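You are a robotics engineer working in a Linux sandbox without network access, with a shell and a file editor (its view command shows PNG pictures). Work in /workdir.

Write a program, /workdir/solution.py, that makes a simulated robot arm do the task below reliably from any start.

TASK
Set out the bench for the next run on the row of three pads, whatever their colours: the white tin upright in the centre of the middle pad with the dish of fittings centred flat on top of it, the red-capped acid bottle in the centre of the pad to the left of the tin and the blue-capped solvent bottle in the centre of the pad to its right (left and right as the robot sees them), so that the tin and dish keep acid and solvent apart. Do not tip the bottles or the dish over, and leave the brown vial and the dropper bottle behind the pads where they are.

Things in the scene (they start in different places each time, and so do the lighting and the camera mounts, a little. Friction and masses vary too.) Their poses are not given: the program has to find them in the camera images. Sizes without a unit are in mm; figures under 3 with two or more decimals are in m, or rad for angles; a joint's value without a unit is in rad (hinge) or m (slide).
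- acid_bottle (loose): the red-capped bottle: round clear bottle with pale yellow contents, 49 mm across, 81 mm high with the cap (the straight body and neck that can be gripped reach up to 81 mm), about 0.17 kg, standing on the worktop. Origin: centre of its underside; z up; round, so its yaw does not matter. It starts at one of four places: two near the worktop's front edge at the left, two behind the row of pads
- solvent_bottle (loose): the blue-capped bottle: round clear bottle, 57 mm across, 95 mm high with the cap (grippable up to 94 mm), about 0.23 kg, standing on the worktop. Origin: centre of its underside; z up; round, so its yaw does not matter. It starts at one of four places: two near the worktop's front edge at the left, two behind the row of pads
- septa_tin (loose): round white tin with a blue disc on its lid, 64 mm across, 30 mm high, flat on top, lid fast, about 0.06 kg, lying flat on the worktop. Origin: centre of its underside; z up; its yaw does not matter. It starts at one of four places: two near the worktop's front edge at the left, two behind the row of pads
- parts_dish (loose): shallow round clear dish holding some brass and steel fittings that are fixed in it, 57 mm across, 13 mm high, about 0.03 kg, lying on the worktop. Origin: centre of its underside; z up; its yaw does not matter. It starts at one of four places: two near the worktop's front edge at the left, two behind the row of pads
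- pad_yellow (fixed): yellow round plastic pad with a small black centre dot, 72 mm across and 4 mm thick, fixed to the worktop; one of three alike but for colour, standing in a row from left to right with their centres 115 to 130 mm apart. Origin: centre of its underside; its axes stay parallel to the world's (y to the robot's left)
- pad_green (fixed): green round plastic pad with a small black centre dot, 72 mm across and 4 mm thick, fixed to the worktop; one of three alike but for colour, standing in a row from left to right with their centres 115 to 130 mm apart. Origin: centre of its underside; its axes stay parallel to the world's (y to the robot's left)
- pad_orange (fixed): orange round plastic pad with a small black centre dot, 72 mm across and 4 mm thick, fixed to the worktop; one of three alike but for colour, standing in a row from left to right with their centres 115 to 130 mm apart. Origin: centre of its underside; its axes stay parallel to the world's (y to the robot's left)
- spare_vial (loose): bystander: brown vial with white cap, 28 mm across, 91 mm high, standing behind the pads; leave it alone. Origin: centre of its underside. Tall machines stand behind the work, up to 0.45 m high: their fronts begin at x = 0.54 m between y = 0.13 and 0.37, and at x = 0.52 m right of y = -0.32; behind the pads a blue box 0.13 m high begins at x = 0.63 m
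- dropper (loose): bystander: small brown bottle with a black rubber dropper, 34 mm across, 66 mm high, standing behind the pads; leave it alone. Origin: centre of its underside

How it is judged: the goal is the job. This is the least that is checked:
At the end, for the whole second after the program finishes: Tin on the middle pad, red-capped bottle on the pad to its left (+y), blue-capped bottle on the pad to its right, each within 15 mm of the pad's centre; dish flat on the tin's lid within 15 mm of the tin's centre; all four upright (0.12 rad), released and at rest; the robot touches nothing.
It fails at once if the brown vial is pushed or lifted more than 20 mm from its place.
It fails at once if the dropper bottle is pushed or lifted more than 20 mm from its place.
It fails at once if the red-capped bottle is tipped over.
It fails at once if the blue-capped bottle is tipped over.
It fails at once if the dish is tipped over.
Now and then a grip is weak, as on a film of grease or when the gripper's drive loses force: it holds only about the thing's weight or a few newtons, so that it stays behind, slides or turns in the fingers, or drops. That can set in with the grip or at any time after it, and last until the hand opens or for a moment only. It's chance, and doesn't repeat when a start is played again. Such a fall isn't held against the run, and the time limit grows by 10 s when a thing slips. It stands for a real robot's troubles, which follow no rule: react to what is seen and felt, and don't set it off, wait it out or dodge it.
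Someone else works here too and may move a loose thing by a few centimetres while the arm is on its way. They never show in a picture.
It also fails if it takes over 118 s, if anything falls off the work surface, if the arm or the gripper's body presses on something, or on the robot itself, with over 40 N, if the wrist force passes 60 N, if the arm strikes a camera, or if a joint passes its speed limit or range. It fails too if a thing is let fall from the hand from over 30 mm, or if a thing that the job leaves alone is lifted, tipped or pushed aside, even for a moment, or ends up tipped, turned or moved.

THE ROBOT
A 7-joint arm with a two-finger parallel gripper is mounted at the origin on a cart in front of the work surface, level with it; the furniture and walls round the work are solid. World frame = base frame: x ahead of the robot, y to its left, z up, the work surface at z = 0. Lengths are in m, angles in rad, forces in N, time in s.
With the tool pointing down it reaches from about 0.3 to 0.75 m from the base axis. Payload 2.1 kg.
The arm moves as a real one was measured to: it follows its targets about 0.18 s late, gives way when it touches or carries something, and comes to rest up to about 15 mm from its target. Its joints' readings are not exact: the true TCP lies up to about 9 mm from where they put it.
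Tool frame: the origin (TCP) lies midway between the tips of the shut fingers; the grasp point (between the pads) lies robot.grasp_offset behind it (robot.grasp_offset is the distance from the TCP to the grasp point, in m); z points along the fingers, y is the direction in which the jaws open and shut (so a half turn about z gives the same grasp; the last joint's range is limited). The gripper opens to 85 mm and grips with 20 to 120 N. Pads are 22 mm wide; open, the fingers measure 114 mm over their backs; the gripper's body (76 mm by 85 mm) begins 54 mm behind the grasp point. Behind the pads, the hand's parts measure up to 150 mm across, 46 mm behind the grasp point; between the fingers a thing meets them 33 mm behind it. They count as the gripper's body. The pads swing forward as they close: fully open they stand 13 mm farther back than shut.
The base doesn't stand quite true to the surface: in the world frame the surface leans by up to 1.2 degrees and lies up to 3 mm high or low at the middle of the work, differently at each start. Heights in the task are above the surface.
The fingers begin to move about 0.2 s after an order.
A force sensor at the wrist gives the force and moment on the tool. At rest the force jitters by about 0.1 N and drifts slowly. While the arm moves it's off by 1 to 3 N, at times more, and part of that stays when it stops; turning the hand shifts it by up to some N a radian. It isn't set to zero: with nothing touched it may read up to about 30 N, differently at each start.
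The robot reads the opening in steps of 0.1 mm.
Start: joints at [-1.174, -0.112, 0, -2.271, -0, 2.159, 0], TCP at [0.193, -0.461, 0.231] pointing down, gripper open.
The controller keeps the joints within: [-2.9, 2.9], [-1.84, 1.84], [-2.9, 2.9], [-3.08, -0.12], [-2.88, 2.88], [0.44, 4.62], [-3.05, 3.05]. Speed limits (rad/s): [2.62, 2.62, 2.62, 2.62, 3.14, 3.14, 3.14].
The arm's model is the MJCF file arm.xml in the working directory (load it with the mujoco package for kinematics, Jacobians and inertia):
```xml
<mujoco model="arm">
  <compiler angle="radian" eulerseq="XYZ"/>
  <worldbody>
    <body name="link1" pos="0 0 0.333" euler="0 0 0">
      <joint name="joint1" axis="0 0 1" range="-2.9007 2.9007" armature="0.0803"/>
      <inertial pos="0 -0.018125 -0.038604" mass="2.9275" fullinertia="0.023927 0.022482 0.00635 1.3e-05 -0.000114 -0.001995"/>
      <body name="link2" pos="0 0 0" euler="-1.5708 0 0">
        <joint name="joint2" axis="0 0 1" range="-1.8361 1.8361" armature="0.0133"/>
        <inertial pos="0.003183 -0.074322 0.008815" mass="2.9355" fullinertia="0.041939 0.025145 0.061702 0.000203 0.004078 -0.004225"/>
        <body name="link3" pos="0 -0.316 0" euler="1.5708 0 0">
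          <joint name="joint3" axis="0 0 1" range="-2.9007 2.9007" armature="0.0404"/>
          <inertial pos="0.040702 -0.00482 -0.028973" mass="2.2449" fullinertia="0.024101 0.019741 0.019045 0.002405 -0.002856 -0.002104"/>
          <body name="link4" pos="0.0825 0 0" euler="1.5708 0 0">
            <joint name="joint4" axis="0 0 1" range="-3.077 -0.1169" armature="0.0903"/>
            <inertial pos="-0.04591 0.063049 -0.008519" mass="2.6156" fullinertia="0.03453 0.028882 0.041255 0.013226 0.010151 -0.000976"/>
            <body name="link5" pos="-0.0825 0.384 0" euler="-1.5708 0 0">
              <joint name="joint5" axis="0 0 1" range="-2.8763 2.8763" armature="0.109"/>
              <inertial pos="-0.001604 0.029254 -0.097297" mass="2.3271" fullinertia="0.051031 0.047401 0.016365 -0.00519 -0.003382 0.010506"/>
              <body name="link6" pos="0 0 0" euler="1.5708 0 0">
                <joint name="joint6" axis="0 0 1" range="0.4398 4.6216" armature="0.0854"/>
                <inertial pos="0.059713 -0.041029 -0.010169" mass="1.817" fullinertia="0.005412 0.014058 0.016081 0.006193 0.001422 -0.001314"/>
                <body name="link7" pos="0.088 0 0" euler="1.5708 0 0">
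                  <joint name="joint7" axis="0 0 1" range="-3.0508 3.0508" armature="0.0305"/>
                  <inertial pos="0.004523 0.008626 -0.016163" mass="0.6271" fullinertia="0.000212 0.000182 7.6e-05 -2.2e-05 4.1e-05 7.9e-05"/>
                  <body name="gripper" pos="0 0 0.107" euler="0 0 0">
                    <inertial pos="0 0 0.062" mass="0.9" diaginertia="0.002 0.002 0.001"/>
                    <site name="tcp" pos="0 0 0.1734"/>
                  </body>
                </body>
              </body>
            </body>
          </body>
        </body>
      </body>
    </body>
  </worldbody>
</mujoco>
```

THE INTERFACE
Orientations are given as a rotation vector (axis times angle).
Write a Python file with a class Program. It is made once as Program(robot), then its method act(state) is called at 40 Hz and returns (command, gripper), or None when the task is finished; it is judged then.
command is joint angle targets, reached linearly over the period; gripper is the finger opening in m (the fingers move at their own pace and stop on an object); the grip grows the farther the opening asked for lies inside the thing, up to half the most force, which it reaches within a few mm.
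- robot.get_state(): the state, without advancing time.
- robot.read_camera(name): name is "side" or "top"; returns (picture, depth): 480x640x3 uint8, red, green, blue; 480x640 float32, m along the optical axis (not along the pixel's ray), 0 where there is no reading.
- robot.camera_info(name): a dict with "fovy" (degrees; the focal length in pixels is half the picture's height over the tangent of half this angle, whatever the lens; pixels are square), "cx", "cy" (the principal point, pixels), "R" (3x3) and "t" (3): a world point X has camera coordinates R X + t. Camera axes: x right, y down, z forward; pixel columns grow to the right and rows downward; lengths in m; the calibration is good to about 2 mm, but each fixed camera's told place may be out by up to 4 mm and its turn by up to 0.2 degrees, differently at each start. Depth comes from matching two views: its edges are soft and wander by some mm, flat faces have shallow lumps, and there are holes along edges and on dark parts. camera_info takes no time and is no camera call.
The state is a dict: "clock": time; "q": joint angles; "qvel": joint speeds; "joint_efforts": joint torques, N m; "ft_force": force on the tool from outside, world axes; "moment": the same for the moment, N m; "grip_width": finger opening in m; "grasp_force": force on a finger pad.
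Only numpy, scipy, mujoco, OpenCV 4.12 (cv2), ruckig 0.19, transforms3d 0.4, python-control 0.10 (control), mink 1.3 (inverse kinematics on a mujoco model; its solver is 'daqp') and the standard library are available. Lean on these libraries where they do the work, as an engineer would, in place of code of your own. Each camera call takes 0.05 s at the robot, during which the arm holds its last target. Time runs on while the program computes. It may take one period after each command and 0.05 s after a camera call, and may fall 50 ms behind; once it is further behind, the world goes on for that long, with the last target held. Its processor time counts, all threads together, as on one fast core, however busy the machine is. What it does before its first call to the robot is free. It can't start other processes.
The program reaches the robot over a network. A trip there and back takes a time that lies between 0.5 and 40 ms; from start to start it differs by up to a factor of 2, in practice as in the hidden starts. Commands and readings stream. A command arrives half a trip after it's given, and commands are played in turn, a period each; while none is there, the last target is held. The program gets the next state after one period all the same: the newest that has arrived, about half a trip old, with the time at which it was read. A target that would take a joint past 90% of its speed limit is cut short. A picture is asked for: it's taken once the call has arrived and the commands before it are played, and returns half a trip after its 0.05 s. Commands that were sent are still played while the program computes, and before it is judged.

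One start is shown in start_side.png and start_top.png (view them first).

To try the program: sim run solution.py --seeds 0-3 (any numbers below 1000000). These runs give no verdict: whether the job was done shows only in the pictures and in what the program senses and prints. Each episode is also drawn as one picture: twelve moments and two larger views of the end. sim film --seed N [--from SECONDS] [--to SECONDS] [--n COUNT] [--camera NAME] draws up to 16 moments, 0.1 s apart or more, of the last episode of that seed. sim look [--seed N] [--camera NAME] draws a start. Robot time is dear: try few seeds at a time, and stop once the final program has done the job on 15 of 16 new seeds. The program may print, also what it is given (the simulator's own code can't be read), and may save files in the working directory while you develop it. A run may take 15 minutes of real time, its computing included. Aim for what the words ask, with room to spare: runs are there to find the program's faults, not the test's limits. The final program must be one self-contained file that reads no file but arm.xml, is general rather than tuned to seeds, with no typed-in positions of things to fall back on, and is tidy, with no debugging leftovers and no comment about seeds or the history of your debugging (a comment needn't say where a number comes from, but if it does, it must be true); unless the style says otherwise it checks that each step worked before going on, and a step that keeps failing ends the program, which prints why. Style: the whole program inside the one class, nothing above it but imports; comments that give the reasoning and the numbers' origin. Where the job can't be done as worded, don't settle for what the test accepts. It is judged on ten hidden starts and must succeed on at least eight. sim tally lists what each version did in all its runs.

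View /workdir/start_side.png

View /workdir/start_top.png

```bash
cd /workdir; ls -la; sim --help; sim run --help; sim look --help; sim film --help; nproc
```

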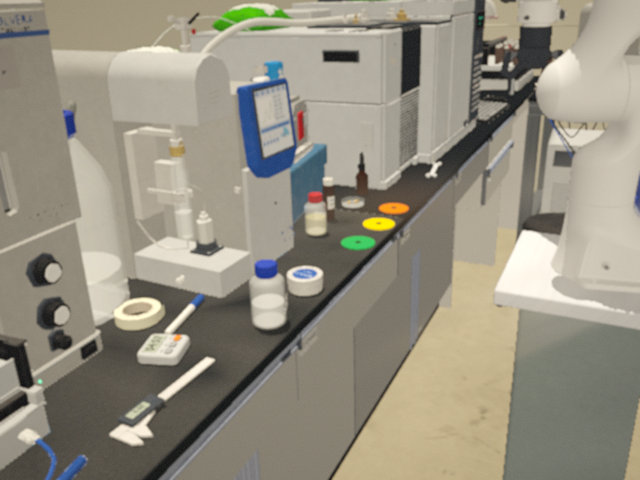

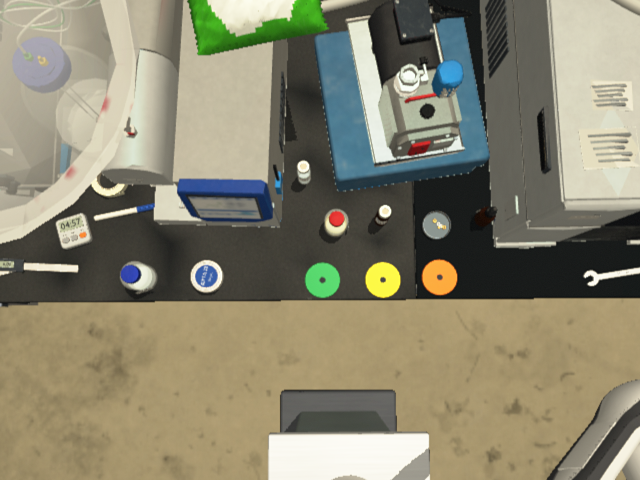

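```text
total 800
drwxr-xr-x  3 agent agent   4096 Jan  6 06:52 .
drwxr-xr-x 23 root  root    4096 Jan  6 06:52 ..
-rw-r--r--  1 agent agent   2522 Jan  1  1970 arm.xml
drwxr-xr-x  2 agent agent   4096 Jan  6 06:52 pics
-rw-r--r--  1 agent agent 443369 Jan  1  1970 start_side.png
-rw-r--r--  1 agent agent 353613 Jan  1  1970 start_top.png
usage: sim [-h] {run,look,film,tally} ...

positional arguments:
  {run,look,film,tally}

options:
  -h, --help            show this help message and exit
usage: sim run [-h] [--seeds SEEDS] [--film] program

positional arguments:
  program

options:
  -h, --help     show this help message and exit
  --seeds SEEDS
  --film
usage: sim look [-h] [--seed SEED] [--camera CAMERA]

options:
  -h, --help       show this help message and exit
  --seed SEED
  --camera CAMERA
usage: sim film [-h] [--seed SEED] [--from START] [--to STOP] [--n N]
                [--camera CAMERA]

options:
  -h, --help       show this help message and exit
  --seed SEED
  --from START
  --to STOP
  --n N
  --camera CAMERA
4
```

```bash
cd /workdir; mkdir -p data; cat > cap.py <<'E'
import numpy as np, pickle, time, os
class Program:
    def __init__(s, robot):
        s.r=robot
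        d={'off':robot.grasp_offset}
        for c in ('top','side'):
            d[c]=[robot.read_camera(c) for _ in range(3)]; d[c+'_info']=robot.camera_info(c)
        d['state']=robot.get_state()
        n=len(os.listdir('data'))
        pickle.dump(d,open(f'data/c{n}.pkl','wb'))
        print(n,d['off'],d['top_info'],d['side_info'],d['state'], [a for a in dir(robot) if a[0]!='_'])
    def act(s,st): return None
E
sim run cap.py --seeds 0-7; ls data pics
```

```text
seed 0: ran (1.65 s)
  peaks (forces smoothed over 0.04 s; joint_speed as a share of its limit): {'wrist_N': 0.07, 'joint_speed': 0.0}
  printed:
    3 0.0187 {'fovy': 40.450920316632974, 'cx': 318.4259139553589, 'cy': 238.98696931908412, 'R': array([[ 0.00405181, -0.99995259, -0.00885476],
           [-0.98992978, -0.0027579 , -0.14153241],
           [ 0.14150128,  0.00933905, -0.98989402]]), 't': array([0.07663463, 0.53454367, 1.2766271 ])} {'fovy': 42.29654167147179, 'cx': 322.89063087189754, 'cy': 231.97830332554022, 'R': array([[-0.90866749, -0.41707269, -0.01933311],
           [-0.12221203,  0.3099664 , -0.94286004],
           [ 0.39923379, -0.85438352, -0.33262769]]), 't': array([0.49021061, 0.08473147, 1.18535718])} {'clock': 0.35, 'q': array([-1.17399646e+00, -1.12858520e-01, -1.86978777e-06, -2.27024568e+00,
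            1.19761070e-06,  2.15911501e+00,  7.89478881e-08]), 'qvel': array([ 5.83876551e-04, -4.06304806e-05, -5.51830364e-08,  4.83119615e-04,
            1.61610331e-04, -7.73927246e-04, -1.13512538e-05]), 'joint_efforts': array([ -0.11642147, -26.18796742,  -0.22869354,  22.74878596,
             0.65585399,   2.33401926,   0.17401063]), 'ft_force': array([  6.28141591,  12.01810089, -19.92535342]), 'moment': array([ 0.37211639, -0.03015831,  0.10105236]), 'grasp_force': 0.0, 'grip_width': 0.085386} ['MotionError', 'camera_info', 'get_state', 'grasp_offset', 'read_camera']
seed 1: ran (1.65 s)
  peaks (forces smoothed over 0.04 s; joint_speed as a share of its limit): {'wrist_N': 0.06, 'joint_speed': 0.0}
  printed:
    0 0.0187 {'fovy': 40.450920316632974, 'cx': 318.4259139553589, 'cy': 238.98696931908412, 'R': array([[-0.01915441, -0.99979085,  0.00716642],
           [-0.9947218 ,  0.01833364, -0.10095747],
           [ 0.10080497, -0.00906237, -0.99486493]]), 't': array([0.06864856, 0.50380989, 1.29314611])} {'fovy': 42.29654167147179, 'cx': 322.89063087189754, 'cy': 231.97830332554022, 'R': array([[-0.9155519 , -0.40212495,  0.00776171],
           [-0.14736432,  0.31743572, -0.93675948],
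           [ 0.37423051, -0.85879572, -0.34988774]]), 't': array([0.48691787, 0.08652003, 1.20361164])} {'clock': 0.35, 'q': array([-1.17400058e+00, -1.12861543e-01, -1.15864364e-06, -2.27024812e+00,
           -2.60422827e-06,  2.15912001e+00, -1.71021911e-06]), 'qvel': array([ 1.81071967e-04,  4.95347207e-05, -1.12487162e-04,  3.39958395e-04,
            4.20575480e-04, -2.81585488e-04, -8.12957992e-04]), 'joint_efforts': array([  0.45348886, -26.32318251,   0.33717968,  22.70423096,
             0.65261314,   2.35530582,   0.1884845 ]), 'ft_force': array([  1.71470846, -11.27273712,  -5.03000472]), 'moment': array([ 0.02023939, -0.00151347,  0.01265997]), 'grasp_force': 0.0, 'grip_width': 0.085386} ['MotionError', 'camera_info', 'get_state', 'grasp_offset', 'read_camera']
seed 2: ran (1.65 s)
  peaks (forces smoothed over 0.04 s; joint_speed as a share of its limit): {'wrist_N': 0.07, 'joint_speed': 0.0}
  printed:
    2 0.0187 {'fovy': 40.450920316632974, 'cx': 318.4259139553589, 'cy': 238.98696931908412, 'R': array([[-0.02884477, -0.99937883, -0.02024692],
           [-0.98966649,  0.03139891, -0.13990834],
           [ 0.14045716,  0.01600208, -0.98995743]]), 't': array([0.08122014, 0.51513957, 1.29887085])} {'fovy': 42.29654167147179, 'cx': 322.89063087189754, 'cy': 231.97830332554022, 'R': array([[-0.90614844, -0.42174499, -0.03203386],
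           [-0.11838913,  0.32561811, -0.93806016],
           [ 0.40605298, -0.84622929, -0.34498836]]), 't': array([0.51962543, 0.08158297, 1.17669212])} {'clock': 0.35, 'q': array([-1.17399796e+00, -1.12858276e-01,  1.46742700e-05, -2.27024550e+00,
           -6.11600345e-08,  2.15911908e+00, -3.87463316e-06]), 'qvel': array([-1.19306257e-04, -4.32035744e-04, -2.12480654e-04, -1.14538271e-04,
            4.13236014e-05, -4.61409817e-04, -4.78490239e-04]), 'joint_efforts': array([ -0.22192579, -26.12244392,  -0.37846949,  22.74700924,
             0.65320357,   2.38406061,   0.1893552 ]), 'ft_force': array([ -0.36204905,  -4.51320503, -17.16237678]), 'moment': array([ 0.11653595, -0.25381025,  0.06900085]), 'grasp_force': 0.0, 'grip_width': 0.085386} ['MotionError', 'camera_info', 'get_state', 'grasp_offset', 'read_camera']
seed 3: ran (1.65 s)
  peaks (forces smoothed over 0.04 s; joint_speed as a share of its limit): {'wrist_N': 0.07, 'joint_speed': 0.0}
  printed:
    1 0.0187 {'fovy': 40.450920316632974, 'cx': 318.4259139553589, 'cy': 238.98696931908412, 'R': array([[-0.01233814, -0.99986002, -0.01130053],
           [-0.98944711,  0.01383977, -0.144232  ],
           [ 0.14436821,  0.00940172, -0.98947937]]), 't': array([0.07397953, 0.5136942 , 1.28878649])} {'fovy': 42.29654167147179, 'cx': 322.89063087189754, 'cy': 231.97830332554022, 'R': array([[-0.89462243, -0.44676575,  0.00714632],
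           [-0.1569627 ,  0.29925395, -0.94117468],
           [ 0.41834605, -0.84311769, -0.33784485]]), 't': array([0.50328601, 0.08738905, 1.17464503])} {'clock': 0.35, 'q': array([-1.17398461e+00, -1.12867318e-01,  4.68171053e-05, -2.27025012e+00,
           -1.22720827e-06,  2.15911974e+00, -1.07993063e-06]), 'qvel': array([ 0.0003642 ,  0.0008572 ,  0.00019107, -0.0001109 ,  0.00063545,
           -0.00060994,  0.00042167]), 'joint_efforts': array([ -0.56398203, -26.51293318,  -0.7302788 ,  22.65255362,
             0.639914  ,   2.33403538,   0.19664682]), 'ft_force': array([5.58853046, 0.0213921 , 0.63534262]), 'moment': array([-0.0052711 , -0.07274972,  0.04293151]), 'grasp_force': 0.0, 'grip_width': 0.085386} ['MotionError', 'camera_info', 'get_state', 'grasp_offset', 'read_camera']
seed 4: ran (1.67 s)
  peaks (forces smoothed over 0.04 s; joint_speed as a share of its limit): {'wrist_N': 0.06, 'joint_speed': 0.0}
  printed:
    6 0.0187 {'fovy': 40.450920316632974, 'cx': 318.4259139553589, 'cy': 238.98696931908412, 'R': array([[-0.03130701, -0.99947349,  0.00852158],
           [-0.99075013,  0.02990523, -0.13236262],
           [ 0.13203809, -0.01258664, -0.99116473]]), 't': array([0.07293216, 0.53879178, 1.27726323])} {'fovy': 42.29654167147179, 'cx': 322.89063087189754, 'cy': 231.97830332554022, 'R': array([[-0.89993315, -0.43447594,  0.03675577],
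           [-0.17485168,  0.28237587, -0.9432342 ],
           [ 0.39943362, -0.85527453, -0.33008826]]), 't': array([0.50071817, 0.12746503, 1.19680968])} {'clock': 0.3667, 'q': array([-1.17400265e+00, -1.12868193e-01, -3.59897602e-06, -2.27025046e+00,
            7.24074099e-07,  2.15911769e+00, -1.31741867e-07]), 'qvel': array([-1.64378137e-04, -1.25286231e-04, -3.77146704e-04,  1.98433988e-04,
            1.41728081e-05, -2.70798152e-04,  2.50671274e-04]), 'joint_efforts': array([  0.34669391, -26.40491632,   0.2515994 ,  22.66731124,
             0.67609359,   2.35418366,   0.18227562]), 'ft_force': array([-14.15368841,  -1.17424502,  -4.33730234]), 'moment': array([-0.05984586,  0.38021866,  0.09674229]), 'grasp_force': 0.0, 'grip_width': 0.085386} ['MotionError', 'camera_info', 'get_state', 'grasp_offset', 'read_camera']
seed 5: ran (1.64 s)
  peaks (forces smoothed over 0.04 s; joint_speed as a share of its limit): {'wrist_N': 0.08, 'joint_speed': 0.0}
  printed:
    4 0.0187 {'fovy': 40.450920316632974, 'cx': 318.4259139553589, 'cy': 238.98696931908412, 'R': array([[-0.01838807, -0.99970425, -0.01591483],
           [-0.98873778,  0.02054629, -0.14824121],
           [ 0.14852436,  0.01300972, -0.98882317]]), 't': array([0.07294386, 0.52312231, 1.29608958])} {'fovy': 42.29654167147179, 'cx': 322.89063087189754, 'cy': 231.97830332554022, 'R': array([[-0.91313171, -0.4067638 , -0.02708664],
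           [-0.12185658,  0.33575013, -0.93403577],
           [ 0.38902629, -0.849597  , -0.35615094]]), 't': array([0.50574823, 0.06619575, 1.17658692])} {'clock': 0.3417, 'q': array([-1.17400081e+00, -1.12851116e-01,  7.26380299e-06, -2.27024383e+00,
           -2.68345793e-06,  2.15911355e+00,  7.83941822e-07]), 'qvel': array([-2.23106737e-04,  4.02577237e-04, -6.02123598e-04, -2.85401806e-05,
           -5.70270837e-04, -4.63851202e-04, -1.38936291e-03]), 'joint_efforts': array([ -0.1519109 , -26.02410823,  -0.3183696 ,  22.79882834,
             0.68438913,   2.36009633,   0.17853779]), 'ft_force': array([  2.74884239, -14.018295  ,  -2.61915841]), 'moment': array([-0.95247706, -0.10550765, -0.40623149]), 'grasp_force': 0.0, 'grip_width': 0.085386} ['MotionError', 'camera_info', 'get_state', 'grasp_offset', 'read_camera']
seed 6: ran (1.65 s)
  peaks (forces smoothed over 0.04 s; joint_speed as a share of its limit): {'wrist_N': 0.07, 'joint_speed': 0.0}
  printed:
    5 0.0187 {'fovy': 40.450920316632974, 'cx': 318.4259139553589, 'cy': 238.98696931908412, 'R': array([[ 0.02288167, -0.99971765, -0.00640728],
           [-0.99254894, -0.02194944, -0.11985331],
           [ 0.11967883,  0.00910198, -0.99277094]]), 't': array([0.04537755, 0.51568098, 1.31299653])} {'fovy': 42.29654167147179, 'cx': 322.89063087189754, 'cy': 231.97830332554022, 'R': array([[-0.90158897, -0.43242386,  0.01212129],
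           [-0.16491937,  0.31767737, -0.93374659],
           [ 0.39992365, -0.84385466, -0.35772948]]), 't': array([0.50126659, 0.09294622, 1.18545032])} {'clock': 0.35, 'q': array([-1.17399947e+00, -1.12859947e-01, -8.22225440e-08, -2.27024845e+00,
           -7.40105725e-07,  2.15911821e+00, -9.53698462e-08]), 'qvel': array([ 1.03968829e-04, -3.25776917e-04, -1.52156584e-04,  4.19609994e-04,
           -7.94821839e-05, -6.66234521e-04, -3.83236813e-04]), 'joint_efforts': array([  0.32261861, -26.20075516,   0.23231381,  22.73642924,
             0.68105242,   2.34636224,   0.17910534]), 'ft_force': array([-6.2388213 , 15.92409898,  1.71916988]), 'moment': array([ 0.48660601,  0.23985847, -0.48138173]), 'grasp_force': 0.0, 'grip_width': 0.085386} ['MotionError', 'camera_info', 'get_state', 'grasp_offset', 'read_camera']
seed 7: ran (1.64 s)
  peaks (forces smoothed over 0.04 s; joint_speed as a share of its limit): {'wrist_N': 0.07, 'joint_speed': 0.0}
  printed:
    7 0.0187 {'fovy': 40.450920316632974, 'cx': 318.4259139553589, 'cy': 238.98696931908412, 'R': array([[-0.01670966, -0.99981902,  0.00909459],
           [-0.9911005 ,  0.01536118, -0.13222647],
           [ 0.13206284, -0.01122311, -0.99117781]]), 't': array([0.05158871, 0.51133863, 1.27443137])} {'fovy': 42.29654167147179, 'cx': 322.89063087189754, 'cy': 231.97830332554022, 'R': array([[-0.89879387, -0.43833568,  0.00560491],
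           [-0.14917228,  0.29380045, -0.94415514],
           [ 0.41221016, -0.84943695, -0.32945357]]), 't': array([0.49181505, 0.10276515, 1.15737775])} {'clock': 0.3417, 'q': array([-1.17399351e+00, -1.12854473e-01,  3.36408793e-05, -2.27024495e+00,
            4.26024271e-07,  2.15911704e+00, -4.36574607e-07]), 'qvel': array([ 2.67810923e-04, -1.57127829e-04,  1.78308350e-04, -8.89363041e-05,
           -1.31765799e-04,  1.13261025e-04,  7.24247257e-06]), 'joint_efforts': array([ -0.42410749, -26.15140633,  -0.59539942,  22.77556572,
             0.66755785,   2.32506353,   0.1764881 ]), 'ft_force': array([  3.4062683 , -11.07503328,   1.37090885]), 'moment': array([-0.25827993, -0.08972725, -0.1178422 ]), 'grasp_force': 0.0, 'grip_width': 0.085386} ['MotionError', 'camera_info', 'get_state', 'grasp_offset', 'read_camera']
8 run
data:
c0.pkl
c1.pkl
c2.pkl
c3.pkl
c4.pkl
c5.pkl
c6.pkl
c7.pkl

pics:
```

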